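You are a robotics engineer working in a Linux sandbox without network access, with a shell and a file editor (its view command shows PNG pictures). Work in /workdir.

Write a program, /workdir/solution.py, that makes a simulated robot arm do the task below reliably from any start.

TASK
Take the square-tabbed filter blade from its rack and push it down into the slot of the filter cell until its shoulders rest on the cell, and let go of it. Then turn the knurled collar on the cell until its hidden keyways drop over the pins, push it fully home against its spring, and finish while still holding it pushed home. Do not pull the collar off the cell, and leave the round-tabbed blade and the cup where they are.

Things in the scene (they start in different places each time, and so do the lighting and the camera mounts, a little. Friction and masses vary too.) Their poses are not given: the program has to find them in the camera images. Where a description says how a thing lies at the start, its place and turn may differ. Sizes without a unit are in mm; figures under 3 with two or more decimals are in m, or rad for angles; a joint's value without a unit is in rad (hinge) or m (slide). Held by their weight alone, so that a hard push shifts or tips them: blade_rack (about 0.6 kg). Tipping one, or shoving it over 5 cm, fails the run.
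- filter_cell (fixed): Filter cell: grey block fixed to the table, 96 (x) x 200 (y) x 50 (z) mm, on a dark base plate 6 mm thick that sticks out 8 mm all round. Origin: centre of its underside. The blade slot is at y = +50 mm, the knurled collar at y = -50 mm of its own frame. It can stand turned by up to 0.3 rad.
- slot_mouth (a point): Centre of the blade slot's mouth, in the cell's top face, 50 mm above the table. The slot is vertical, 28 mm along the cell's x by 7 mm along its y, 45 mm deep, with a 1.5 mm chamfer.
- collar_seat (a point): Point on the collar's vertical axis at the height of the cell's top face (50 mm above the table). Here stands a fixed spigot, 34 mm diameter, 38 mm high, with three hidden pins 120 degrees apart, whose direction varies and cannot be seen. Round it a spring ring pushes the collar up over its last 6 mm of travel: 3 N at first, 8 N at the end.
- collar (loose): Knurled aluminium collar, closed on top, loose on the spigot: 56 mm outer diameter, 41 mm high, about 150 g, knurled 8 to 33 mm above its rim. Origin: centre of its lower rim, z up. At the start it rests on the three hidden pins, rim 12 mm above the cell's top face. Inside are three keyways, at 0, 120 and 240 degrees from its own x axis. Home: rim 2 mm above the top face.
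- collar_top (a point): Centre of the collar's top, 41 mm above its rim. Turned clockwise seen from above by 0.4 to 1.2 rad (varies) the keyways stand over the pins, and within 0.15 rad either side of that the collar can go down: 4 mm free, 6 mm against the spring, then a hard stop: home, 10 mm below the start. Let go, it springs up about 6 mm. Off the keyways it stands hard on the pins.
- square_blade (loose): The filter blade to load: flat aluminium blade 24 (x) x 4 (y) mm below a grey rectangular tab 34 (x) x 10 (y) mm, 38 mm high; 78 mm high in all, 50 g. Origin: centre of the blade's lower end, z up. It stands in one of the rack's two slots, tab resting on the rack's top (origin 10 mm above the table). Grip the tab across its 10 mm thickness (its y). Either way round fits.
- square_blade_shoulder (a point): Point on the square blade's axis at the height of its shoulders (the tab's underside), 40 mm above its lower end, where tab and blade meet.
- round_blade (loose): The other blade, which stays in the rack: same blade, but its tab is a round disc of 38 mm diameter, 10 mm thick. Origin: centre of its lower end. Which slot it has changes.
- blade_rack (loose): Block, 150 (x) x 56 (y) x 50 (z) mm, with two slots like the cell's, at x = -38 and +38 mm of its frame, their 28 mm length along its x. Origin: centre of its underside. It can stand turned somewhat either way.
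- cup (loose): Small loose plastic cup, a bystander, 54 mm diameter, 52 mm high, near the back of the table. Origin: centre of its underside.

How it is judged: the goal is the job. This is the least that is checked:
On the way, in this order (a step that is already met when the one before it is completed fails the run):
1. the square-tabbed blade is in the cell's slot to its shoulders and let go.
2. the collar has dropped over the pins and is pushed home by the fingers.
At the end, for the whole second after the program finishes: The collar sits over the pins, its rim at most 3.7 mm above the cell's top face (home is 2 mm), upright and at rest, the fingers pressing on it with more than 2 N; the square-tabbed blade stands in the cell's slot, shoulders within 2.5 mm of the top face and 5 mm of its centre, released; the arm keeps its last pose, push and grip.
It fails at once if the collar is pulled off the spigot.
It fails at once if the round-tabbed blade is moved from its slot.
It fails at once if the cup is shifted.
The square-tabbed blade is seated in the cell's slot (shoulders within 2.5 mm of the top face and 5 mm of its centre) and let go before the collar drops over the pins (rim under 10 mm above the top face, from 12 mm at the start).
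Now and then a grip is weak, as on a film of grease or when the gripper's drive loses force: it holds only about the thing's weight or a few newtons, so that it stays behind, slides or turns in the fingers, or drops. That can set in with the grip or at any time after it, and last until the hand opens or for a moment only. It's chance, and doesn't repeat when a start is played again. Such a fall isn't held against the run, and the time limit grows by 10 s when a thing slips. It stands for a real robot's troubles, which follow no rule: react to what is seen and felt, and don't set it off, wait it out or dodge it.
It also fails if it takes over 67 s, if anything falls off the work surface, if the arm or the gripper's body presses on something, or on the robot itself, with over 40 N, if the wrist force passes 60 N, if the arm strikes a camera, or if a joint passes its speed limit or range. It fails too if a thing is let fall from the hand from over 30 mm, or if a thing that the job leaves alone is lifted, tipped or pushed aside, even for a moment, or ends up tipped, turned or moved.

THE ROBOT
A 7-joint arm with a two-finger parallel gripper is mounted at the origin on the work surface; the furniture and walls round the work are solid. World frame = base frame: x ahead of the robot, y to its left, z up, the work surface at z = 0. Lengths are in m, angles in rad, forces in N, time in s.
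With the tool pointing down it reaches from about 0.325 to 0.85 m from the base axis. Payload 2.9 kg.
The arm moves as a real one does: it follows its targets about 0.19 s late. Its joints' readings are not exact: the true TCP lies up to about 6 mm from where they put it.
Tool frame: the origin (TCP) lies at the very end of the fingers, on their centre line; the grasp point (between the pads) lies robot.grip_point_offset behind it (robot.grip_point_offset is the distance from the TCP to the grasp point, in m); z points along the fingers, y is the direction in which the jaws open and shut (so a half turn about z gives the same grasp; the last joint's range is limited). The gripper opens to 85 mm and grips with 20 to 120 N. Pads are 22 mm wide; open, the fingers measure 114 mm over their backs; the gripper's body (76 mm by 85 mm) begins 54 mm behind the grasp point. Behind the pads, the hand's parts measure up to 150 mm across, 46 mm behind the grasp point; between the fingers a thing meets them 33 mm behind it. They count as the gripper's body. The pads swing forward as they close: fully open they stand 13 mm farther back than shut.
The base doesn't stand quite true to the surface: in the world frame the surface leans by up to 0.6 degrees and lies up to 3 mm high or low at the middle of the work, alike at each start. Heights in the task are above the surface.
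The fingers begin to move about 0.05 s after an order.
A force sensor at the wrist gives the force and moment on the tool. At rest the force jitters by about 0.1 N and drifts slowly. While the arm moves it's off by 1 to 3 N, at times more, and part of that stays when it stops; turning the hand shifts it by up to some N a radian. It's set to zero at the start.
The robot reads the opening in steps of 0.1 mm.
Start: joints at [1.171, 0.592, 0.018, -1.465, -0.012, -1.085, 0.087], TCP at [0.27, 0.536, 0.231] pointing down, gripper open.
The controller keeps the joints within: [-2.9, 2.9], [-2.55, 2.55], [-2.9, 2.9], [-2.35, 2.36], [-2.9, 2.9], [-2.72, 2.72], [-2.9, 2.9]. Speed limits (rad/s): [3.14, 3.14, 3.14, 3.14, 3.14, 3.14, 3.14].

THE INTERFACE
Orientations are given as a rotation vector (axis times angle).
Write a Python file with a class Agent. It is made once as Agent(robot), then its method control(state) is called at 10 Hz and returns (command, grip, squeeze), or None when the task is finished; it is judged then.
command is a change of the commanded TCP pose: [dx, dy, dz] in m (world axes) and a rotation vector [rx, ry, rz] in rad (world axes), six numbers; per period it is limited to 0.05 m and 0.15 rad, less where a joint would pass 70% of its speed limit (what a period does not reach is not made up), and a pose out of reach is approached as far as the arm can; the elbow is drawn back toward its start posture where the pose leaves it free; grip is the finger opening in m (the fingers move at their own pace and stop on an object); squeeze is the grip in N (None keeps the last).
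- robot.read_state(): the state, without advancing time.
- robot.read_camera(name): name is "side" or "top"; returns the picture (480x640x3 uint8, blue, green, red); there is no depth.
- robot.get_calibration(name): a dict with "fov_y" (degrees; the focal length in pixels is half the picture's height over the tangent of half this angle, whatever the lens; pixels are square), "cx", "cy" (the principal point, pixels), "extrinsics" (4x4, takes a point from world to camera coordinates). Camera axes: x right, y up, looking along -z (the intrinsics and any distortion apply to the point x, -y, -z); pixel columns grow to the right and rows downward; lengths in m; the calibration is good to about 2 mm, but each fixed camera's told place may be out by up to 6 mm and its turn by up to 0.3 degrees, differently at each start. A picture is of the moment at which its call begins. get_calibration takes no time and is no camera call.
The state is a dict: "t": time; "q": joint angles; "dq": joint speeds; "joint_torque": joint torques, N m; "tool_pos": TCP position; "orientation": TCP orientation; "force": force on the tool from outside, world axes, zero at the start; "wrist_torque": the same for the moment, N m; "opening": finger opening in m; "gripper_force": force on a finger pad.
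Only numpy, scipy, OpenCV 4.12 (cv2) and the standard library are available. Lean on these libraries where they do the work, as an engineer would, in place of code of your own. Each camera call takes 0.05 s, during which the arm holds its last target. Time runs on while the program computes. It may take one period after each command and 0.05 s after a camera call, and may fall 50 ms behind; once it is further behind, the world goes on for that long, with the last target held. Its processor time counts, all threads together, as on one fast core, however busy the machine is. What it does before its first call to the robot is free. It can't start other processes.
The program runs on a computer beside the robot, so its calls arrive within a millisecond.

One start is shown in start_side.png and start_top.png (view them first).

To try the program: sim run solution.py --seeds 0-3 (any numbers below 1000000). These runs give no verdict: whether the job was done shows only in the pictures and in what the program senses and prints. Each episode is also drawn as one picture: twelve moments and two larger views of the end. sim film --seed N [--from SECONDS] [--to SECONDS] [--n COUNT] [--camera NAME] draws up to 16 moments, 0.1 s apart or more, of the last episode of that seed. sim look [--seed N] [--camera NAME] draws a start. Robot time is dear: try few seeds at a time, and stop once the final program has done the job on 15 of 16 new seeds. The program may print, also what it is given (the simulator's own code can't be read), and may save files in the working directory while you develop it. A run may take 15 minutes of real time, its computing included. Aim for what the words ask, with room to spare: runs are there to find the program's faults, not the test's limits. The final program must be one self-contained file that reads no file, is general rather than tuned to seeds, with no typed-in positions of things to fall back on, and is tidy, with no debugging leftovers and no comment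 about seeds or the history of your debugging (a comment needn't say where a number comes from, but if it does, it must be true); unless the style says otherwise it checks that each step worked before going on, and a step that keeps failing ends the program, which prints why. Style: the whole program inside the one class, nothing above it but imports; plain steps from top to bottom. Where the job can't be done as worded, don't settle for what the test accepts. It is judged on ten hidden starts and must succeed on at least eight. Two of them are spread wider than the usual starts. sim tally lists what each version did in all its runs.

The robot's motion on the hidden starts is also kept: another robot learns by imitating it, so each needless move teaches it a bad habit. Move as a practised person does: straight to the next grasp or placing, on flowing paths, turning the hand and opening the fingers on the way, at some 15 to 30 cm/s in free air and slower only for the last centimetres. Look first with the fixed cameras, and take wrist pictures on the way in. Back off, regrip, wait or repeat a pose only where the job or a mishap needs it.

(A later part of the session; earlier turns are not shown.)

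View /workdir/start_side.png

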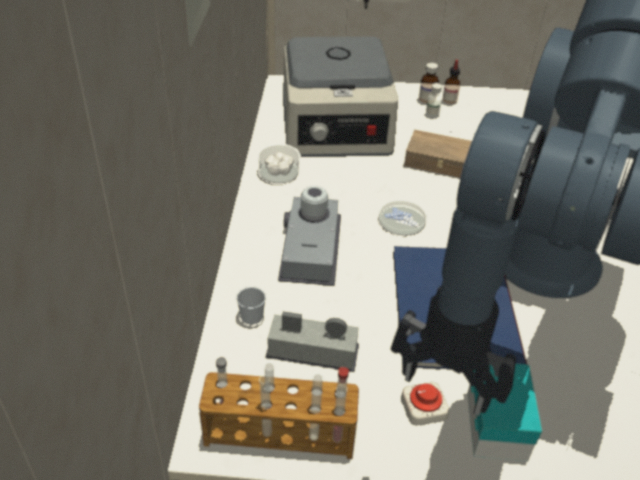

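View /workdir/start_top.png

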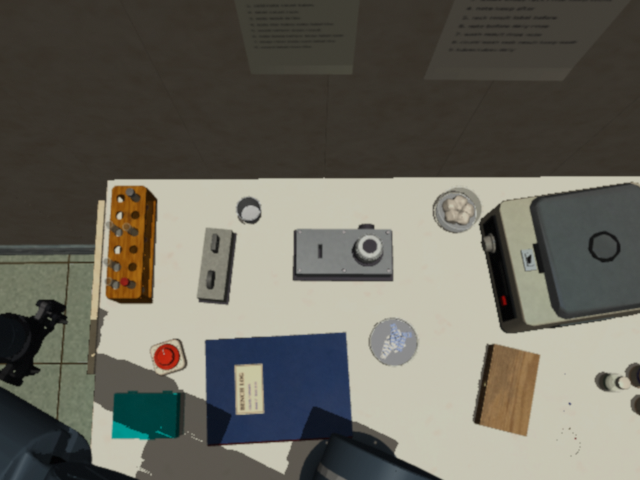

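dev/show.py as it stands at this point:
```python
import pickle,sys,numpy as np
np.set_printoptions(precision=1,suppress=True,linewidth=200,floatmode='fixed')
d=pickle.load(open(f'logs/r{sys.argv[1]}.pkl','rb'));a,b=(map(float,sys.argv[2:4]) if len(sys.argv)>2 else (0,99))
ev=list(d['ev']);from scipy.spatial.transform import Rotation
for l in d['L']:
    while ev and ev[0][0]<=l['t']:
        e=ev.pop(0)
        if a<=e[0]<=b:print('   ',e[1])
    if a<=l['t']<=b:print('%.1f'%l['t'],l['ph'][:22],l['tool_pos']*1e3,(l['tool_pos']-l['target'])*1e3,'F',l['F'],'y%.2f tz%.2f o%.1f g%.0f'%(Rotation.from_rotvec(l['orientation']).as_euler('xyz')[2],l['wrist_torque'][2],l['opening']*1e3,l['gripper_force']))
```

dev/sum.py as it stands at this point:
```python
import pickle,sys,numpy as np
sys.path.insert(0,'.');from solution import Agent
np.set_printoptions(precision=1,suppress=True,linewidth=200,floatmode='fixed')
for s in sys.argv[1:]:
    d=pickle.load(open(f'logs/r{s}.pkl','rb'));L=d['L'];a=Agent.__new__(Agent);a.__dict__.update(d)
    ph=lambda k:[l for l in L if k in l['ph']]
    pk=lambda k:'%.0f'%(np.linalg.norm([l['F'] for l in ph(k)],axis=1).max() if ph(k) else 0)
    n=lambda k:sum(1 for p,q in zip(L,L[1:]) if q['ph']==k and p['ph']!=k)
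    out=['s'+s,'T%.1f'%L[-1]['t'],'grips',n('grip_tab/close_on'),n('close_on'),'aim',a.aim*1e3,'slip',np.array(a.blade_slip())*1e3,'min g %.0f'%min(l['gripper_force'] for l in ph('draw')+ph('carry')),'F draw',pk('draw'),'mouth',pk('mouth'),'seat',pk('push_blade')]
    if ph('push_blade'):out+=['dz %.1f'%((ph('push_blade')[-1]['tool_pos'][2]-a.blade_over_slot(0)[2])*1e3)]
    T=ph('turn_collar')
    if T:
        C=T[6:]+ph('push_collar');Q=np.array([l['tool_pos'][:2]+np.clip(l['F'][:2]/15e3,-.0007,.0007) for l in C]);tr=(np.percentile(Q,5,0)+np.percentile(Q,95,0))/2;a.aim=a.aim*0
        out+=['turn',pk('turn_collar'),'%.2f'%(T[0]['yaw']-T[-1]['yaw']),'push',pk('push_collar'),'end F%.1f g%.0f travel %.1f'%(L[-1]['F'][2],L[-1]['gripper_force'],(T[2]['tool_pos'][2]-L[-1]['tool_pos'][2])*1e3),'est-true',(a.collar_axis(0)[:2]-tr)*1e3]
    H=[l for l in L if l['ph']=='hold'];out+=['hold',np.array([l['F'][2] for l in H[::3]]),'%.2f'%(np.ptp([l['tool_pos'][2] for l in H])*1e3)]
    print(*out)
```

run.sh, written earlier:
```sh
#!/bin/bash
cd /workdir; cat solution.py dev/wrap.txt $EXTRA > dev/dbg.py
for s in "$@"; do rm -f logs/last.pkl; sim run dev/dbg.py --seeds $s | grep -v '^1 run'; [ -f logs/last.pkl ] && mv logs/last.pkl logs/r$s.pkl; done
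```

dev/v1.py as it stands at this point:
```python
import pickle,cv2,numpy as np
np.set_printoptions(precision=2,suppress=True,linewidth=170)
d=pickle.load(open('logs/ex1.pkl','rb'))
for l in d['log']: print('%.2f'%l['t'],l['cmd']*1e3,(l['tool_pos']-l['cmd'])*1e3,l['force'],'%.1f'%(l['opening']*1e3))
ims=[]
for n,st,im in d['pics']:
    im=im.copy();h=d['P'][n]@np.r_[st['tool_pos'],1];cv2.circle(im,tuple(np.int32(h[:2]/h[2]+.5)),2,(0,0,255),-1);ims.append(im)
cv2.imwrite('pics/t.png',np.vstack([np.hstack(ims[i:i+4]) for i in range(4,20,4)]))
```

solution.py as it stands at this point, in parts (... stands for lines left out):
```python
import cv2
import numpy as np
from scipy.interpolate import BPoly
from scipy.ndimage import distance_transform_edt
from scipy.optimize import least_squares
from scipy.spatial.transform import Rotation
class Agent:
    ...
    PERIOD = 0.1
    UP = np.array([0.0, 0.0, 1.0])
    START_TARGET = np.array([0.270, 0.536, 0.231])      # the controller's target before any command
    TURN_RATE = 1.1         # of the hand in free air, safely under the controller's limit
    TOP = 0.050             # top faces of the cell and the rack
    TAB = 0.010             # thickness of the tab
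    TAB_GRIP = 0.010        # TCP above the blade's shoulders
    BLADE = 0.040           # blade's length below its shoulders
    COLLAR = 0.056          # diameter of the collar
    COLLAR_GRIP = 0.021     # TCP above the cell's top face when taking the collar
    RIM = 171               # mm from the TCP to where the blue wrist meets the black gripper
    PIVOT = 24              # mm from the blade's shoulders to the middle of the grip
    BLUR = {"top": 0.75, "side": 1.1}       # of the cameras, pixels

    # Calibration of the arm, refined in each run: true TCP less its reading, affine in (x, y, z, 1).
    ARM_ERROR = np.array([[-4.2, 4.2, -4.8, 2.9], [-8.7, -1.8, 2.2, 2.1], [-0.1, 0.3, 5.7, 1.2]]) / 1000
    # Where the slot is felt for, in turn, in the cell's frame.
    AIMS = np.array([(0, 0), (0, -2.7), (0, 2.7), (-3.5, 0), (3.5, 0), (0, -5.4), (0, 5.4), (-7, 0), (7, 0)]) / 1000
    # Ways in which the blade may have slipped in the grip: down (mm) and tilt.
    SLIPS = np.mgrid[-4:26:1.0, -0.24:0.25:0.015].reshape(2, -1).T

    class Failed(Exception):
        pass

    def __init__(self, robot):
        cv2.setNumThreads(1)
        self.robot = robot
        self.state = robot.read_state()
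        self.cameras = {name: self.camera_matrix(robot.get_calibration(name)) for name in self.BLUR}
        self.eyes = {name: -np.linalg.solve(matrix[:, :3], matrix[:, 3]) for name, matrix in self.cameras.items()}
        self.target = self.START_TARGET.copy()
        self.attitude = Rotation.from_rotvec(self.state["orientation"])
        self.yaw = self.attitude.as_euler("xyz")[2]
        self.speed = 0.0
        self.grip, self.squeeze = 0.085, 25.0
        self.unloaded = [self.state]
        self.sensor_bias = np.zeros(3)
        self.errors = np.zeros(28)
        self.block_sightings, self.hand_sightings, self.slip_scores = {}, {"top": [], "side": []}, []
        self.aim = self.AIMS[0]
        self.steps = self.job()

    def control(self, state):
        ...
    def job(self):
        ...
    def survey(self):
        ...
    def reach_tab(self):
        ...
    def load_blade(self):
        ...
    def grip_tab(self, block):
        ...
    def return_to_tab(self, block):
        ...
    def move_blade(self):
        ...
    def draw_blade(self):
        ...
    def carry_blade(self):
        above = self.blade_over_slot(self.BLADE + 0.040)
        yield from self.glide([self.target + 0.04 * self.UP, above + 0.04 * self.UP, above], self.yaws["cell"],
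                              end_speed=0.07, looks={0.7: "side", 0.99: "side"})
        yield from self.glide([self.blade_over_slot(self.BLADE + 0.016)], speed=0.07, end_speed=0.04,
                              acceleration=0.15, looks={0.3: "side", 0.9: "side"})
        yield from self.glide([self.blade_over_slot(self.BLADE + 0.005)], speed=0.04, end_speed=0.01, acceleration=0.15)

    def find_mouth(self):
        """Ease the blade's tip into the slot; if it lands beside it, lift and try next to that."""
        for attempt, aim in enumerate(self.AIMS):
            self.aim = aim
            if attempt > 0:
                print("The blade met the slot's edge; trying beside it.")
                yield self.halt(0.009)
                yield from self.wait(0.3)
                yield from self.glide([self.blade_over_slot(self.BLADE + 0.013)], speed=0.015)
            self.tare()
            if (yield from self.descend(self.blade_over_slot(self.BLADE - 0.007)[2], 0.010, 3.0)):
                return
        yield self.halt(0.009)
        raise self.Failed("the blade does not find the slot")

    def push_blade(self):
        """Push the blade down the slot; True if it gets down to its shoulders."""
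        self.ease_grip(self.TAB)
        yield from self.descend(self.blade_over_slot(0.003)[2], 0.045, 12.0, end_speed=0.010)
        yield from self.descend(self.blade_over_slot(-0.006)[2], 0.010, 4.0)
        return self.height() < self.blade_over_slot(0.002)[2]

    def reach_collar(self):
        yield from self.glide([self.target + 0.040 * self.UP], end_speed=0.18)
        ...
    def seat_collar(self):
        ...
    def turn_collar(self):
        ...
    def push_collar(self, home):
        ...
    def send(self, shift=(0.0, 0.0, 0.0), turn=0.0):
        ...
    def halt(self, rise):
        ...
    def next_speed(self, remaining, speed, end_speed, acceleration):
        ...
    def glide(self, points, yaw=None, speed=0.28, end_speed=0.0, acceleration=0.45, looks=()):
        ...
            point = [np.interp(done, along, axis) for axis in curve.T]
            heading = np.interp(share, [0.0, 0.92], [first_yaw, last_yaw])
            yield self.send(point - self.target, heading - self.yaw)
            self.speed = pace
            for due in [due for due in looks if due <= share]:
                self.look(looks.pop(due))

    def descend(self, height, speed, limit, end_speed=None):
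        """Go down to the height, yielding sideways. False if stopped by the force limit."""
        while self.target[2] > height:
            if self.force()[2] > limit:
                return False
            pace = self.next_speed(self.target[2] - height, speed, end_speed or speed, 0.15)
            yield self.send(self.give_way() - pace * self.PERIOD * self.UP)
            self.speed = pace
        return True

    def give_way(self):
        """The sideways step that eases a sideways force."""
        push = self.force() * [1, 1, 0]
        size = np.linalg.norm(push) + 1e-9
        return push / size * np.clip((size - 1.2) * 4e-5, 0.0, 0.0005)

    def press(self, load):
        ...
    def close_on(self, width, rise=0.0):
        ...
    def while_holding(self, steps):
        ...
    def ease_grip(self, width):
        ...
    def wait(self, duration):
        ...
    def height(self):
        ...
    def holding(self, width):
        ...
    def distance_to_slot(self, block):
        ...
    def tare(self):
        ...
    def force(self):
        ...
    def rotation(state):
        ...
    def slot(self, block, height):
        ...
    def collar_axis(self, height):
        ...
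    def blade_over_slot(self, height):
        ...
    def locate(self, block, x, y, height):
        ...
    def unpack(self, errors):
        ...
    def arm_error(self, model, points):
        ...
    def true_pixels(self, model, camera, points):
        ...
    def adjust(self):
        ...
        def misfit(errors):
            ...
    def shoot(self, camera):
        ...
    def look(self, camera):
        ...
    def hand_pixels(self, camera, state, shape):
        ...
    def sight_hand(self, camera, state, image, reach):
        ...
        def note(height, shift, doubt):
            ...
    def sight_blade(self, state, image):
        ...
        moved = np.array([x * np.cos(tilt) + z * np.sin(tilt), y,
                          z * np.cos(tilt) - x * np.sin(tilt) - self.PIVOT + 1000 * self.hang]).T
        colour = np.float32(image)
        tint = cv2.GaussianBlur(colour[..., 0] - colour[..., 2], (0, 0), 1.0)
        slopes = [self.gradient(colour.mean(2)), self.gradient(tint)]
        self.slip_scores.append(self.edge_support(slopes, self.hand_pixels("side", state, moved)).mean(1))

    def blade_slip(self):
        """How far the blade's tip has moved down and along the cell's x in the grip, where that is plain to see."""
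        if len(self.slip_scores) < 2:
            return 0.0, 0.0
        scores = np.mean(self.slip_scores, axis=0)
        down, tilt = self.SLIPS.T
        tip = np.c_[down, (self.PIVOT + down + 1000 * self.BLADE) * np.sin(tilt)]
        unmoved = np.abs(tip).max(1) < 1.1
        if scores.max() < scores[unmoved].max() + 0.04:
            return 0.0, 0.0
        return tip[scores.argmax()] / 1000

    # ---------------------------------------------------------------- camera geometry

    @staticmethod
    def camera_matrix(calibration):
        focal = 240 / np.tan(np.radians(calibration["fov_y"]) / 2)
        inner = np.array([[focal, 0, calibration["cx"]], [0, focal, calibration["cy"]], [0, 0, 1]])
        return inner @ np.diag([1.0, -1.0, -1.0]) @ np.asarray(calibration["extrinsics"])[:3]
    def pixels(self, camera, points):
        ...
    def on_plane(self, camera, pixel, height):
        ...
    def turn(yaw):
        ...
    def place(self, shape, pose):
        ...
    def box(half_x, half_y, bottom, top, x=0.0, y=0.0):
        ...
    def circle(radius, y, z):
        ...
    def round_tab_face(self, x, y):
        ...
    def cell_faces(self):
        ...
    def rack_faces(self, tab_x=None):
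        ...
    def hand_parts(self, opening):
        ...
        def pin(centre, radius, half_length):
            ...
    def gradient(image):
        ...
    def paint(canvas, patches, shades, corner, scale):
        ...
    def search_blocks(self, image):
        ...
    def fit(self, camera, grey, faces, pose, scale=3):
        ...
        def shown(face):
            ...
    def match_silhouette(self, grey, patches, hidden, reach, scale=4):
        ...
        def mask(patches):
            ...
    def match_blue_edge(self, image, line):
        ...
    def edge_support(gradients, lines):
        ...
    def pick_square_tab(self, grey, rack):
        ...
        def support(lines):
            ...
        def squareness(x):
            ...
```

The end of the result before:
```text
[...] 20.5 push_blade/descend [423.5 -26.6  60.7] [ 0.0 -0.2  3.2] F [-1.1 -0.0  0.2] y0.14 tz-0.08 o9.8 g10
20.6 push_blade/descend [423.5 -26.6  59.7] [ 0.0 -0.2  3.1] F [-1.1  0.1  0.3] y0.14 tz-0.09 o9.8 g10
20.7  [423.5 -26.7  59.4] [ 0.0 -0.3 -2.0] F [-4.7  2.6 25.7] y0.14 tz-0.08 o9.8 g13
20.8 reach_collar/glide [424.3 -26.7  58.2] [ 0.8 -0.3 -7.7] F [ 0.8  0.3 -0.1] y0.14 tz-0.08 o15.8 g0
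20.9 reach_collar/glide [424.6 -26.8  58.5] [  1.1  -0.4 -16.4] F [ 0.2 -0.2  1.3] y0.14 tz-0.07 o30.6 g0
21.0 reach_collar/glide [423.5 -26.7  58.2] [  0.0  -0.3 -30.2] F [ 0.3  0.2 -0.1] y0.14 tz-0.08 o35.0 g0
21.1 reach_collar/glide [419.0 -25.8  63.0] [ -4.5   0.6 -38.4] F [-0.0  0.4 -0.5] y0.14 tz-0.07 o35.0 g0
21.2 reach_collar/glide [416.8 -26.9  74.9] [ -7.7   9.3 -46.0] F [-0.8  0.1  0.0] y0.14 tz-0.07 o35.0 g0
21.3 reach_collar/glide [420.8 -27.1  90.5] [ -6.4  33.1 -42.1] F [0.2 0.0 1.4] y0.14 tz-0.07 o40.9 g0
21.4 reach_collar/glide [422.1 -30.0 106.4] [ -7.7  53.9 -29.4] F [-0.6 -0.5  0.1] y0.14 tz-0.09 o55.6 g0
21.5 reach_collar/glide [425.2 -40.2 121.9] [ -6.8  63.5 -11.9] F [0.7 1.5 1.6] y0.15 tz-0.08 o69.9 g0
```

```bash
cd /workdir && python dev/show.py 107 6.6 8.9 | cut -c1-100; python - <<'E'
import pickle,numpy as np
np.set_printoptions(precision=1,suppress=True,linewidth=200,floatmode='fixed')
for s in (13,14,15,16,19,20,21,103,107):
    d=pickle.load(open(f'logs/r{s}.pkl','rb'));L=d['L'];i=next(i for i,l in enumerate(L) if 'find_mouth' in l['ph']);S=L[i-10:i+11]
    E=np.array([l['tool_pos']-L[i]['target'] for l in S])*1e3;print(s,d['guess']['cell']*1e3,'\n  x',E[:,0],'\n  y',E[:,1])
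E
```

```text
6.6 carry_blade/glide [461.8  46.8 168.3] [29.6 53.0 13.0] F [ 1.5  1.2 -0.0] y0.11 tz-0.09 o9.6 g27
6.7 carry_blade/glide [451.7  27.2 165.9] [25.8 45.4 15.4] F [ 0.5  0.0 -0.8] y0.12 tz-0.08 o9.6 g27
6.8 carry_blade/glide [442.6   8.8 163.3] [20.4 34.6 19.0] F [ 0.6 -0.1  0.5] y0.14 tz-0.08 o9.6 g27
6.9 carry_blade/glide [435.2  -6.1 159.5] [13.9 21.3 20.1] F [ 0.9 -0.5 -0.0] y0.15 tz-0.09 o9.6 g27
    slip [0. 0.] this [-1.  0.]
7.0 carry_blade/glide [430.1 -16.8 155.3] [ 9.1 10.4 22.8] F [-0.7 -0.3 -0.6] y0.15 tz-0.09 o9.6 g27
7.2 carry_blade/glide [427.1 -24.4 149.1] [ 6.4  2.6 23.7] F [ 0.2 -0.1 -0.3] y0.15 tz-0.09 o9.6 g27
    slip [0. 0.] this [ 1.   -0.04]
7.3 carry_blade/glide [424.9 -25.7 141.8] [ 4.4  1.2 22.1] F [0.2 0.2 0.0] y0.15 tz-0.09 o9.6 g27
7.4 carry_blade/glide [421.7 -26.2 129.2] [ 1.3  0.5 13.8] F [-0.1 -0.3 -1.0] y0.15 tz-0.08 o9.6 g27
    slip [0. 0.] this [ 0.   -0.04]
7.5 carry_blade/glide [421.0 -26.6 123.9] [ 0.8  0.3 12.5] F [ 0.5 -0.2 -0.3] y0.14 tz-0.07 o9.6 g27
7.7 carry_blade/glide [420.5 -26.7 117.4] [0.4 0.2 9.4] F [ 0.2  0.3 -0.5] y0.14 tz-0.08 o9.6 g27
7.8 carry_blade/glide [420.6 -26.8 114.5] [0.6 0.1 8.6] F [ 0.5  0.0 -0.1] y0.14 tz-0.08 o9.6 g27
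7.9 carry_blade/glide [420.5 -26.9 111.2] [0.6 0.0 6.7] F [ 0.5 -0.2 -0.1] y0.14 tz-0.08 o9.6 g27
8.0 find_mouth/descend [420.1 -27.0 108.1] [ 0.2 -0.1  4.6] F [0.0 0.0 0.0] y0.14 tz-0.08 o9.6 g27
8.1 find_mouth/descend [420.0 -27.2 106.0] [ 0.0 -0.3  3.4] F [-0.0 -0.4  0.2] y0.14 tz-0.07 o9.6 g2
8.2 find_mouth/descend [420.0 -27.5 104.7] [ 0.0 -0.6  3.2] F [ 0.0 -0.4  0.2] y0.14 tz-0.07 o9.6 g2
8.3 find_mouth/descend [420.1 -27.8 103.7] [ 0.1 -0.9  3.2] F [-0.3 -0.4  0.2] y0.14 tz-0.09 o9.6 g2
8.4 find_mouth/descend [420.1 -28.1 102.7] [ 0.1 -1.1  3.2] F [-0.1 -0.5  0.0] y0.14 tz-0.07 o9.6 g2
8.5 find_mouth/descend [420.0 -28.3 101.7] [ 0.1 -1.4  3.1] F [ 0.2 -0.5  0.2] y0.14 tz-0.08 o9.6 g2
8.6 find_mouth/descend [420.0 -28.6 100.6] [ 0.0 -1.6  3.1] F [ 0.1 -0.4  0.2] y0.14 tz-0.07 o9.6 g2
8.7 find_mouth/descend [419.9 -28.8  99.6] [-0.0 -1.9  3.0] F [ 0.1 -0.3  0.0] y0.14 tz-0.08 o9.6 g2
8.8 find_mouth [420.2 -29.0  99.3] [ 0.2 -2.1 -9.0] F [-2.0  1.4 20.6] y0.14 tz-0.08 o9.6 g30
8.9 find_mouth/wait [420.2 -29.1  99.1] [ 0.3 -2.1 -9.2] F [-2.9  2.4 29.5] y0.14 tz-0.09 o9.6 g31
13 [542.4 -17.6] 
  x [-10.3  -7.5  -5.2  -0.8   1.8   3.0   2.3   0.7   1.2   1.0   0.3  -0.0   0.1   0.2   0.2   0.1   0.1   0.1   0.1   0.1   0.1] 
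  y [39.2 22.3  9.6  0.9  0.9  0.4 -0.2 -0.9 -1.0 -1.0 -0.7 -0.5 -0.4 -0.3 -0.2 -0.2 -0.2 -0.2 -0.2 -0.2 -0.2]
14 [521.9  21.9] 
  x [ 7.9  6.1  5.2  4.1  3.5  0.5  1.5  0.2  0.8  0.7  0.1 -0.1  0.1  0.2  0.2  0.2  0.2  0.2  0.2  0.2  0.2] 
  y [42.0 26.0 12.3 -0.1 -0.9  0.0  0.3  0.3  0.4  0.5  0.5  0.5  0.6  0.8  0.9  1.0 -0.2 -0.7 -1.0 -1.0 -1.1]
15 [431.6 -90.5] 
  x [-4.5 -3.2 -3.8  2.5  6.2  3.1  3.0 -0.6  0.1  0.2 -0.2 -0.2 -0.1  0.0  0.1  0.0 -0.0  0.0  0.0  0.0  0.0] 
  y [38.1 19.2  5.4 -1.5 -1.4 -1.1 -1.1 -0.7 -0.7 -0.4 -0.3 -0.1  0.1  0.3  0.5  0.7  0.6  0.2  0.1 -0.0 -0.1]
16 [485.9 -58.7] 
  x [ 6.5  5.0  4.7  0.4  1.4  0.0  1.0  0.0  0.8  0.6  0.0 -0.2 -0.2 -0.1 -0.0  0.0  0.0  0.0  0.1  0.1  0.1] 
  y [40.1 22.5  9.9 -3.5 -2.2 -0.9 -0.9 -0.6 -0.6 -0.2  0.0  0.3  0.6  0.9  0.6  0.2  0.1 -0.0 -0.1 -0.1 -0.1]
19 [441.2 123.4] 
  x [ 7.8  5.8  3.3  2.7  2.2  0.7  0.3 -0.1  0.1  0.1 -0.3 -0.5 -0.6 -0.3 -0.1 -0.0 -0.0  0.0  0.0  0.0  0.0] 
  y [38.9 27.3 14.4  3.4 -0.9 -1.8 -1.0 -0.8 -0.4 -0.1  0.1  0.4  0.7  0.5  0.2  0.1 -0.0 -0.1 -0.1 -0.1 -0.2]
20 [470.1  21.5] 
  x [ 3.2  2.3  2.5  1.6  1.4  0.1  0.1 -0.0  0.3  0.3  0.0 -0.1 -0.1 -0.0 -0.1 -0.2 -0.3 -0.3 -0.1 -0.0 -0.0] 
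  y [34.1 18.0  7.1 -1.8 -3.2 -1.3 -1.0 -0.7 -0.6 -0.4 -0.3 -0.2  0.0  0.2  0.4  0.5  0.6  0.6  0.1  0.1 -0.0]
21 [451.8 -69.1] 
  x [16.0 10.1  5.7  3.2  2.1  0.2  0.0 -0.1  0.2  0.3  0.0 -0.1  0.0  0.1  0.1  0.1  0.0 -0.0 -0.0 -0.0 -0.0] 
  y [42.3 25.4 12.3  0.9 -2.1 -1.5 -0.9 -0.7 -0.6 -0.4 -0.3 -0.3 -0.2 -0.1 -0.0  0.1  0.1  0.2  0.2  0.2  0.3]
103 [465.7 -71.8] 
  x [25.6 16.9 10.8  9.1  6.0  1.3  0.4  0.1  0.4  0.4  0.1 -0.4 -1.0 -1.6 -2.2 -3.0 -3.7 -2.4 -1.0 -0.7 -0.4] 
  y [41.4 24.8 12.8  4.1  1.3 -1.5 -2.7 -1.9 -1.0 -0.6 -0.3 -0.2 -0.2 -0.2 -0.2 -0.3 -0.3 -0.3 -0.2 -0.2 -0.2]
107 [429.5 -83.7] 
  x [22.6 15.3 10.2  7.2  4.9  1.7  1.0  0.5  0.6  0.6  0.2  0.0  0.0  0.1  0.1  0.1  0.0 -0.0  0.2  0.3  0.1] 
  y [35.8 20.9 10.1  2.5  1.3  0.7  0.4  0.2  0.1  0.0 -0.1 -0.3 -0.6 -0.9 -1.1 -1.4 -1.6 -1.9 -2.1 -2.1 -2.3]
```

```bash
cd /workdir && python - <<'E'
import pickle,sys,numpy as np
sys.path.insert(0,'.');from solution import Agent as A
np.set_printoptions(precision=1,suppress=True,linewidth=200,floatmode='fixed')
for s in (1,3,4,5,6,7,8,9,10,11,12,13,14,15,16,17,18,19,20,21,103,107):
    d=pickle.load(open(f'logs/r{s}.pkl','rb'));a=A.__new__(A);a.__dict__.update(d);L=d['L']
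    a.eyes={n:-np.linalg.solve(m[:,:3],m[:,3]) for n,m in a.cameras.items()};a.errors=np.zeros(28);a.hand_sightings={'top':[],'side':[]};a.slip_scores=[]
    if 'thing_sightings' in d:a.block_sightings={c:np.array([t[2] for t in d['thing_sightings'] if t[0]==c]) for c in('top','side')}
    a.adjust();h=[l for l in L if 'close_on' in l['ph'] and l['t']<a.pics[7][1]['t']][-1];
    for k,(n,st,im) in enumerate(a.pics[:11]):
        if st['tool_pos'][2]<.09:continue
        a.sight_hand(n,st,im,12 if k<2 else 5);a.adjust()
        if abs(st['opening']-.01)<.002:a.hang=h['tool_pos'][2]-a.slot('rack',0)[2];a.sight_blade(st,im)
    sc=np.mean(a.slip_scores,0);dn,t=a.SLIPS.T;tip=np.c_[dn,(64+dn)*np.sin(t)];un=np.abs(tip).max(1)<1.1
    w=np.exp((sc-sc.max())/.015)*(1+((tip/[1.5,1.])**2).sum(1))**-1.
    print(s,'best',tip[sc.argmax()],'gain %.3f'%(sc.max()-sc[un].max()),'mean',w@tip/w.sum(),'each',np.array([tip[x.argmax(),1] for x in a.slip_scores]))
E
```

```text
1 best [-1.0  0.0] gain 0.000 mean [-0.7 -0.1] each [ 0.9  0.0 -1.0 -0.9]
3 best [0.0 1.9] gain 0.008 mean [0.2 1.1] each [1.9 2.0 1.0 0.9]
4 best [-2.0 -0.9] gain 0.016 mean [-1.8 -0.2] each [ 0.9  3.8  1.9 -2.7]
5 best [0.0 1.0] gain 0.000 mean [0.3 0.4] each [ 1.0  3.0  1.0 -1.0]
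6 best [0.0 1.9] gain 0.010 mean [0.2 1.4] each [1.9 1.9 1.9 1.9]
7 best [0.0 1.0] gain 0.000 mean [-0.2  0.5] each [-0.9  1.9  1.0 -0.9]
8 best [-1.0 -1.9] gain 0.026 mean [-0.9 -2.0] each [-1.9 -1.9 -2.9 -2.7]
9 best [-1.0 -0.9] gain 0.000 mean [-0.7 -0.3] each [ 0.0 -1.9 -1.0 -0.9]
10 best [1.0 0.0] gain 0.000 mean [0.5 0.1] each [7.7 0.0 0.0 0.0]
11 best [0.0 0.0] gain 0.000 mean [-0.2  0.1] each [-1.0  0.0  1.0  0.0]
12 best [0.0 1.9] gain 0.005 mean [-0.1  0.9] each [1.0 4.0 1.9 0.0]
13 best [0.0 2.9] gain 0.021 mean [-0.1  2.0] each [1.0 3.8 2.9 3.8]
14 best [-1.0 -1.9] gain 0.010 mean [-0.5 -1.4] each [-0.9 -1.9 -1.9 -2.9]
15 best [0.0 4.8] gain 0.162 mean [0.3 5.1] each [4.9 6.7 5.8 5.6]
16 best [-1.0 -1.9] gain 0.008 mean [-0.7 -1.2] each [-1.9 -1.0 -2.9 -1.9]
17 best [1.0 4.9] gain 0.096 mean [0.7 4.0] each [2.9 5.8 4.0 2.8]
18 best [1.0 1.9] gain 0.011 mean [0.9 1.7] each [1.0 9.6 2.9 3.0]
19 best [0.0 0.0] gain 0.000 mean [0.2 0.1] each [ 1.0 -0.9  0.0  0.0]
20 best [-2.0  0.0] gain 0.001 mean [-1.2  0.3] each [0.0 0.9 1.8 0.0]
21 best [-2.0 -0.9] gain 0.011 mean [-1.7 -0.4] each [ 0.9 -0.9 -0.9 -0.9]
103 best [-1.0  1.9] gain 0.004 mean [-0.6  1.1] each [0.0 1.9 3.0 2.8]
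107 best [-1.0 -0.9] gain 0.000 mean [-0.5 -0.9] each [-4.6  0.0 -2.9 -2.9]
```

```bash
cd /workdir && cp solution.py dev/v15_solution.py && python - <<'E'
s=open('solution.py').read()
def rep(a,b):
    global s
    assert s.count(a)==1,(s.count(a),a)
    s=s.replace(a,b)
def between(a,b,new):
    global s
    i=s.index(a);j=s.index(b,i);s=s[:i]+new+s[j:]
between("    # Where the slot is felt for","    # Ways in which",'''    # Where the slot may prove to be, from where it was seen, in the cell's frame.
    AIMS = np.mgrid[-9:9.1:0.5, -7:7.1:0.5].reshape(2, -1).T / 1000
''')
rep("self.aim = self.AIMS[0]","self.aim = np.zeros(2)")
between("    def find_mouth","    def push_blade",'''    def find_mouth(self):
        """Ease the blade's tip into the slot; if it lands beside it, lift and try the likeliest place left."""
        fits = lambda aim: (np.abs(self.AIMS - aim) < [0.0022, 0.0016]).all(1)
        belief = (1 + ((self.AIMS / 0.002) ** 2).sum(1)) ** -2
        for _ in range(9):
            self.tare()
            inside = self.blade_over_slot(self.BLADE - 0.007)
            if (yield from self.descend(inside[2], 0.010, 3.0, line=inside)):
                return
            print("The blade met the slot's edge; trying beside it.")
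            landed = self.aim + ((self.state["tool_pos"] - inside) @ self.turn(self.yaws["cell"]))[:2]
            yield self.halt(0.009)
            belief[fits(landed)] *= 0.03
            self.aim = max(self.AIMS, key=lambda aim: belief[fits(aim)].sum())
            yield from self.wait(0.3)
            yield from self.glide([self.blade_over_slot(self.BLADE + 0.013)], speed=0.015)
        raise self.Failed("the blade does not find the slot")

''')
rep("self.blade_over_slot(0.003)[2], 0.045","self.blade_over_slot(0.004)[2], 0.045")
rep("self.height() < self.blade_over_slot(0.002)[2]","self.height() < self.blade_over_slot(0.0025)[2]")
between("    def descend","    def give_way",'''    def descend(self, height, speed, limit, end_speed=None, line=None):
        """Go down to the height, keeping over a point or else yielding sideways. False if stopped by the force limit."""
        while self.target[2] > height:
            if self.force()[2] > limit:
                return False
            pace = self.next_speed(self.target[2] - height, speed, end_speed or speed, 0.15)
            sideways = self.give_way() if line is None else self.steer(line)
            yield self.send(sideways - pace * self.PERIOD * self.UP)
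            self.speed = pace
        return True

    def steer(self, line):
        """The sideways step that sets the target against the drift caused by a sticking joint."""
        wanted = line + 0.9 * (line - self.state["tool_pos"])
        return 0.7 * (wanted - self.target) * [1, 1, 0]

''')
rep('"""Go down to the height, keeping over a point or else yielding sideways. False if stopped by the force limit."""','"""Go down to the height, along a plumb line or else yielding sideways. False if stopped by the force."""')
between("    def blade_slip","    # ---------------------------------------------------------------- camera geometry",'''    def blade_slip(self):
        """The best guess of how far the blade's tip has moved in the grip, down and along the cell's x."""
        if len(self.slip_scores) < 2:
            return 0.0, 0.0
        scores = np.mean(self.slip_scores, axis=0)
        down, tilt = self.SLIPS.T
        tips = np.c_[down, (self.PIVOT + down + 1000 * self.BLADE) * np.sin(tilt)]
        odds = np.exp((scores - scores.max()) / 0.015) / (1 + ((tips / [1.5, 1.0]) ** 2).sum(1))
        down, across = np.average(tips, axis=0, weights=odds) / 1000
        return max(down, 0.0), across

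''')
open('solution.py','w').write(s)
E
awk 'length>120{print FNR}' solution.py
cat > dev/trk.py <<'E'
import pickle,numpy as np,sys,itertools
np.set_printoptions(precision=1,suppress=True,linewidth=220,floatmode='fixed')
for s in sys.argv[1:]:
    L=pickle.load(open(f'logs/r{s}.pkl','rb'))['L'];i=0
    for k,g in itertools.groupby(L,lambda l:l['ph']):
        g=list(g)
        if k=='find_mouth/descend':
            E=np.array([l['tool_pos']-L[i-1]['target'] for l in g])*1e3;print(s,'x',E[:,0],'\n    y',E[:,1],'\n    z',np.array([l['tool_pos'][2]*1e3-99 for l in g]))
        i+=len(g)
E
cat > dev/f3.txt <<'E'
    def blade_over_slot(s,h): return super().blade_over_slot(h)+[0,.0035,0]
E
dev/run.sh 103 107 | grep -v 'drawn\|printed'; EXTRA=dev/f3.txt dev/run.sh 14 | grep -v 'drawn\|printed'; python dev/sum.py 103 107 14; python dev/trk.py 103 107 14
```

```text
seed 103: ran (20.42 s, 0.38 s of it while the program computed)
  peaks (forces smoothed over 0.04 s; joint_speed as a share of its limit): {'wrist_N': 35.81, 'joint_speed': 0.43}
    The blade is loaded and the collar is held home with 14 N.
seed 107: ran (20.67 s, 0.52 s of it while the program computed)
  peaks (forces smoothed over 0.04 s; joint_speed as a share of its limit): {'wrist_N': 32.7, 'joint_speed': 0.22}
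    The blade is loaded and the collar is held home with 13 N.
seed 14: ran (23.81 s, 0.56 s of it while the program computed)
  peaks (forces smoothed over 0.04 s; joint_speed as a share of its limit): {'wrist_N': 31.7, 'joint_speed': 0.23}
    The blade met the slot's edge; trying beside it.
    The blade met the slot's edge; trying beside it.
    The blade is loaded and the collar is held home with 15 N.
s103 T19.1 grips 1 1 aim [0.0 0.0] slip [0.0 0.6] min g 26 F draw 9 mouth 3 seat 3 dz 0.3 turn 22 0.75 push 35 end F16.4 g16 travel 10.5 est-true [0.0 1.2] hold [14.2 16.1 16.2 16.3] 0.01
s107 T19.4 grips 1 1 aim [0.0 0.0] slip [ 0.0 -0.7] min g 27 F draw 19 mouth 1 seat 1 dz 0.6 turn 22 0.43 push 33 end F14.4 g15 travel 10.8 est-true [-0.2 -0.2] hold [13.2 14.6 14.6 14.4] 0.01
s14 T22.5 grips 1 1 aim [ 1.0 -3.0] slip [ 0.0 -1.6] min g 25 F draw 18 mouth 22 seat 5 dz 1.8 turn 33 0.52 push 32 end F16.4 g15 travel 10.6 est-true [0.1 0.1] hold [15.4 16.2 16.3 16.4] 0.01
103 x [-0.1 -0.7 -1.3 -2.0 -2.9 -3.5 -0.6  1.2  1.0  1.0  1.0  1.0] 
    y [-0.2 -0.2 -0.1 -0.1 -0.1 -0.2 -0.1 -0.0 -0.1 -0.1 -0.2 -0.1] 
    z [ 6.6  4.3  2.9  1.6  0.3 -1.1 -1.5 -2.2 -3.2 -3.7 -4.3 -5.2]
107 x [-0.3 -0.1 -0.2 -0.1 -0.0 -0.1 -0.1  0.0  0.1  0.1  0.2  0.2] 
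    y [-0.1  0.1 -0.8 -1.0 -1.2 -1.4 -1.7 -0.8  0.2  0.6  0.4  0.3] 
    z [ 9.0  6.8  5.6  4.6  3.6  2.6  1.5  0.5 -0.5 -1.5 -2.5 -3.5]
14 x [-0.1 -0.1  0.0  0.2  0.2  0.0 -0.1] 
    y [0.1 0.2 0.3 0.4 0.5 0.6 0.7] 
    z [8.6 6.4 5.1 4.1 3.0 1.9 0.8]
14 x [-1.1 -0.2  0.3  0.4  0.2  0.2  0.1  0.9  1.9  2.0  1.0 -0.8 -1.0 -1.2 -1.6] 
    y [-1.4 -1.4 -1.1  0.2  1.2  1.3  0.8  0.6  1.1  1.1  0.8  0.4  0.4  0.3  0.1] 
    z [ 9.8 11.8 12.5 12.6 12.4 12.5 12.6 12.5 10.5  8.3  6.2  4.5  3.4  2.1  0.5]
14 x [-0.4 -0.2  0.0  0.1 -0.0  0.0  0.0  1.3  1.8  2.2  2.4  0.2 -0.7 -0.7 -1.3 -1.9 -1.9 -1.9 -1.8 -1.2] 
    y [ 1.1 -0.1 -0.5 -0.7 -0.6 -0.6 -0.7 -0.4 -0.5 -0.5 -0.6 -1.3 -1.6 -1.7 -0.8 -0.4 -0.6 -0.5 -0.7 -0.6] 
    z [11.6 12.6 12.8 12.8 12.8 12.8 12.8 12.4 10.1  8.1  6.7  4.9  3.6  2.6  1.0 -0.6 -1.7 -2.7 -3.7 -4.5]
```

```bash
cd /workdir && md5sum solution.py; sim run solution.py --seeds 200-203 | grep -v 'printed:\|drawn'; sim run solution.py --seeds 204-207 | grep -v 'printed:\|drawn'
```

```text
9cad24eaabec98d78472b9f080bcd66c  solution.py
seed 200: ran (18.78 s, 0.93 s of it while the program computed)
  peaks (forces smoothed over 0.04 s; joint_speed as a share of its limit): {'wrist_N': 25.11, 'joint_speed': 0.24}
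    The blade is loaded and the collar is held home with 18 N.
seed 201: ran (18.57 s, 0.82 s of it while the program computed)
  peaks (forces smoothed over 0.04 s; joint_speed as a share of its limit): {'wrist_N': 24.46, 'joint_speed': 0.27}
    The blade is loaded and the collar is held home with 18 N.
seed 202: ran (18.37 s, 0.52 s of it while the program computed)
  peaks (forces smoothed over 0.04 s; joint_speed as a share of its limit): {'wrist_N': 28.45, 'joint_speed': 0.16}
    The blade is loaded and the collar is held home with 17 N.
seed 203: ran (19.26 s, 0.71 s of it while the program computed)
  peaks (forces smoothed over 0.04 s; joint_speed as a share of its limit): {'wrist_N': 34.73, 'joint_speed': 0.17}
    The blade is loaded and the collar is held home with 18 N.
4 run
seed 204: ran (18.15 s, 0.6 s of it while the program computed)
  peaks (forces smoothed over 0.04 s; joint_speed as a share of its limit): {'wrist_N': 29.47, 'joint_speed': 0.18}
    The blade is loaded and the collar is held home with 17 N.
seed 205: ran (18.97 s, 0.62 s of it while the program computed)
  peaks (forces smoothed over 0.04 s; joint_speed as a share of its limit): {'wrist_N': 23.97, 'joint_speed': 0.16}
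    The blade is loaded and the collar is held home with 18 N.
seed 206: ran (18.16 s, 0.61 s of it while the program computed)
  peaks (forces smoothed over 0.04 s; joint_speed as a share of its limit): {'wrist_N': 24.11, 'joint_speed': 0.2}
    The blade is loaded and the collar is held home with 19 N.
seed 207: ran (18.92 s, 0.47 s of it while the program computed)
  peaks (forces smoothed over 0.04 s; joint_speed as a share of its limit): {'wrist_N': 30.41, 'joint_speed': 0.24}
    The blade is loaded and the collar is held home with 15 N.
4 run
```

```bash
cd /workdir && sim run solution.py --seeds 208-211 | grep -v 'printed:\|drawn'; sim run solution.py --seeds 212-215 | grep -v 'printed:\|drawn'; sim tally | tail -2; python - <<'E'
import cv2,glob,numpy as np
T=[]
for s in range(200,216):
    im=cv2.imread(sorted(glob.glob(f'pics/film_*_{s}.png'))[-1])[675:,600:][120:370,180:400]
    im=cv2.resize(im,None,fx=2,fy=2,interpolation=cv2.INTER_CUBIC);cv2.putText(im,str(s),(4,22),0,.8,(0,255,255),2);T.append(im)
cv2.imwrite('pics/t.png',np.vstack([np.hstack(T[i:i+4]) for i in range(0,16,4)]))
E
```

View /workdir/pics/t.png

```text
seed 208: ran (19.39 s, 0.64 s of it while the program computed)
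  peaks (forces smoothed over 0.04 s; joint_speed as a share of its limit): {'wrist_N': 22.85, 'joint_speed': 0.15}
    The blade is loaded and the collar is held home with 18 N.
seed 209: ran (18.4 s, 0.65 s of it while the program computed)
  peaks (forces smoothed over 0.04 s; joint_speed as a share of its limit): {'wrist_N': 23.84, 'joint_speed': 0.15}
    The blade is loaded and the collar is held home with 17 N.
seed 210: ran (19.04 s, 0.69 s of it while the program computed)
  peaks (forces smoothed over 0.04 s; joint_speed as a share of its limit): {'wrist_N': 28.48, 'joint_speed': 0.42}
    The blade is loaded and the collar is held home with 18 N.
seed 211: ran (18.3 s, 0.65 s of it while the program computed)
  peaks (forces smoothed over 0.04 s; joint_speed as a share of its limit): {'wrist_N': 29.84, 'joint_speed': 0.17}
    The blade is loaded and the collar is held home with 13 N.
4 run
seed 212: ran (18.47 s, 0.62 s of it while the program computed)
  peaks (forces smoothed over 0.04 s; joint_speed as a share of its limit): {'wrist_N': 22.89, 'joint_speed': 0.25}
    The blade is loaded and the collar is held home with 17 N.
seed 213: ran (18.88 s, 0.63 s of it while the program computed)
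  peaks (forces smoothed over 0.04 s; joint_speed as a share of its limit): {'wrist_N': 27.46, 'joint_speed': 0.18}
    The blade is loaded and the collar is held home with 17 N.
seed 214: ran (18.73 s, 0.58 s of it while the program computed)
  peaks (forces smoothed over 0.04 s; joint_speed as a share of its limit): {'wrist_N': 25.38, 'joint_speed': 0.16}
    The blade is loaded and the collar is held home with 17 N.
seed 215: ran (18.81 s, 0.66 s of it while the program computed)
  peaks (forces smoothed over 0.04 s; joint_speed as a share of its limit): {'wrist_N': 31.65, 'joint_speed': 0.31}
    The blade is loaded and the collar is held home with 16 N.
4 run
version 18, dev/dbg.py: 1 runs, on seeds 14; peak wrist force 32 N, highest fall 0 mm, largest shift of a thing to be left alone 0 mm
version 19, solution.py as it stands: 16 runs, on seeds 200-215; peak wrist force 35 N, highest fall 0 mm, largest shift of a thing to be left alone 1 mm
```

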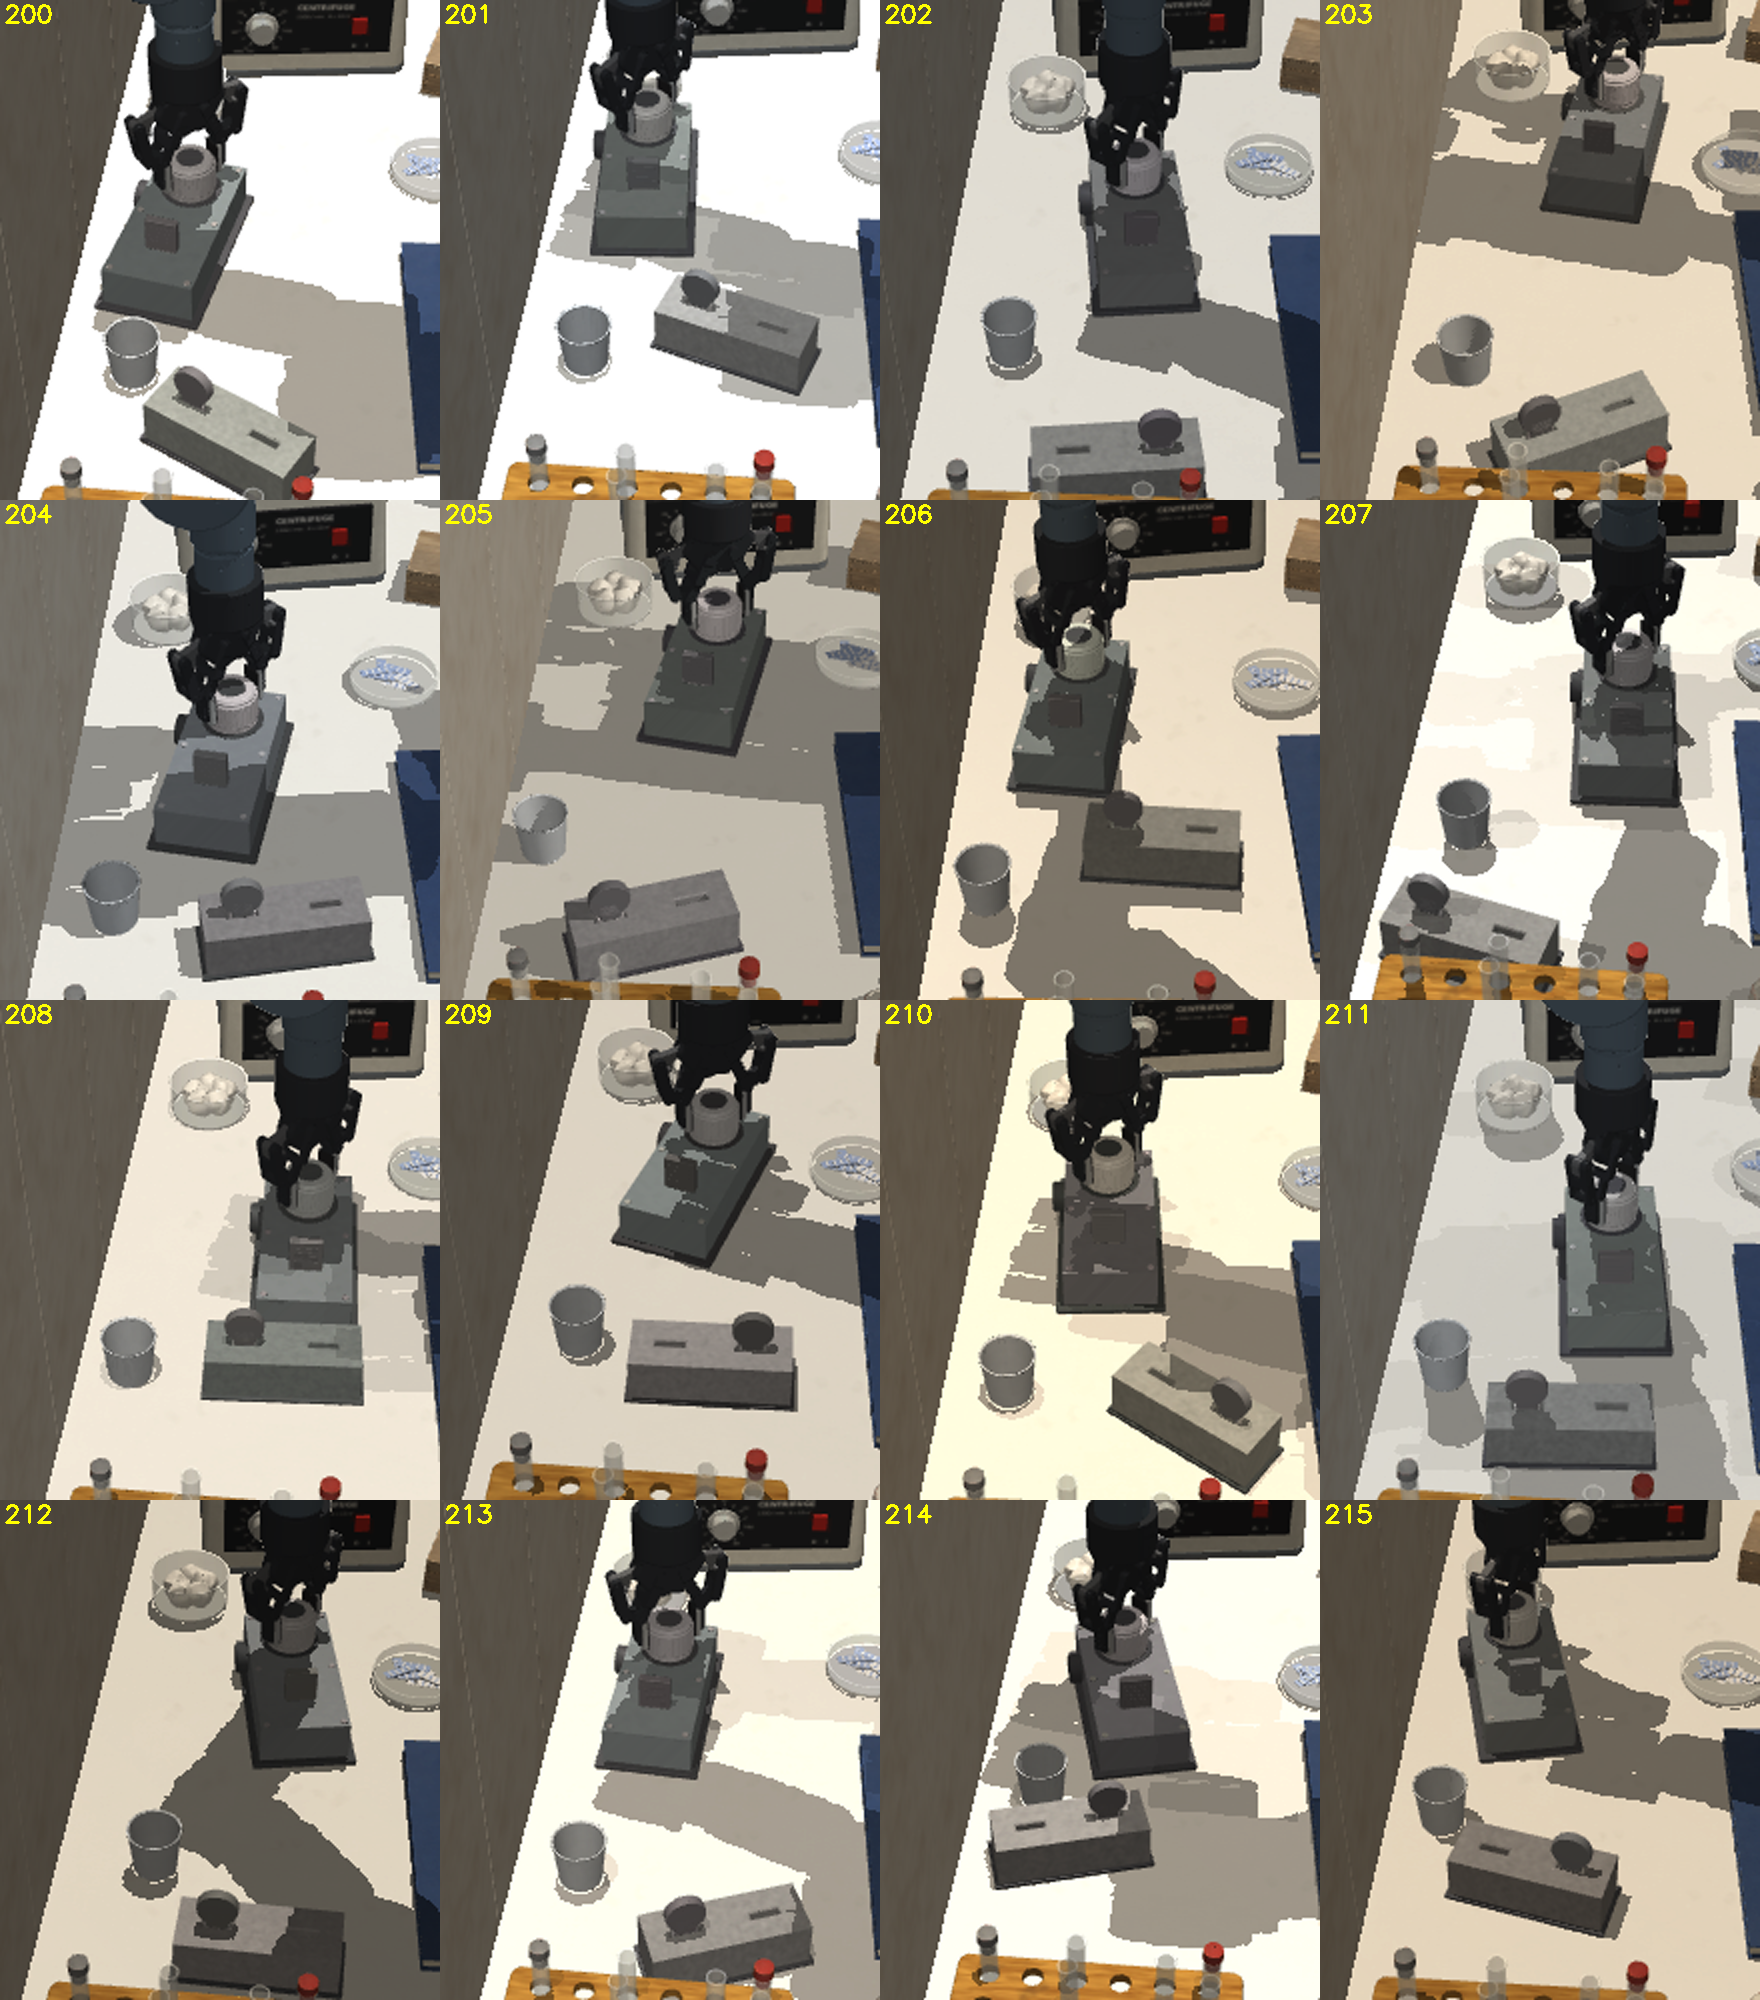

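```bash
cd /workdir && md5sum solution.py; wc -l solution.py; grep -n -i 'seed\|debug\|open(\|pickle\|todo' solution.py; grep -n '^[^ ]' solution.py; for f in $(grep -oP '(?<=^    def )\w+' solution.py); do [ $(grep -c "self\.$f\b" solution.py) = 0 ] && echo unused $f; done; grep -n '#' solution.py | grep -v -- '-----' | cut -c1-130
```

```text
9cad24eaabec98d78472b9f080bcd66c  solution.py
723 solution.py
1:import cv2
2:import numpy as np
3:from scipy.interpolate import BPoly
4:from scipy.ndimage import distance_transform_edt
5:from scipy.optimize import least_squares
6:from scipy.spatial.transform import Rotation
9:class Agent:
unused __init__
unused control
17:    START_TARGET = np.array([0.270, 0.536, 0.231])      # the controller's target before any command
18:    TURN_RATE = 1.1         # of the hand in free air, safely under the controller's limit
19:    TOP = 0.050             # top faces of the cell and the rack
20:    TAB = 0.010             # thickness of the tab
21:    TAB_GRIP = 0.010        # TCP above the blade's shoulders
22:    BLADE = 0.040           # blade's length below its shoulders
23:    COLLAR = 0.056          # diameter of the collar
24:    COLLAR_GRIP = 0.021     # TCP above the cell's top face when taking the collar
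25:    RIM = 171               # mm from the TCP to where the blue wrist meets the black gripper
26:    PIVOT = 24              # mm from the blade's shoulders to the middle of the grip
27:    BLUR = {"top": 0.75, "side": 1.1}       # of the cameras, pixels
29:    # Calibration of the arm, refined in each run: true TCP less its reading, affine in (x, y, z, 1).
31:    # Where the slot may prove to be, from where it was seen, in the cell's frame.
33:    # Ways in which the blade may have slipped in the grip: down (mm) and tilt.
156:        bow = grasp * [0.005, 0.005, 0.0]       # against the arm's drift toward its base as it reverses
232:        reliefs = iter([0.0005] * 4)        # the arm sags as the turn frees its joints
239:                if self.yaws["cell"] - self.yaw < 0.2:      # too soon for a keyway: the pads are sliding
241:                return rest - (0.010 if on_pins else 0.0057)    # a collar that dropped earlier rests on the spring
```

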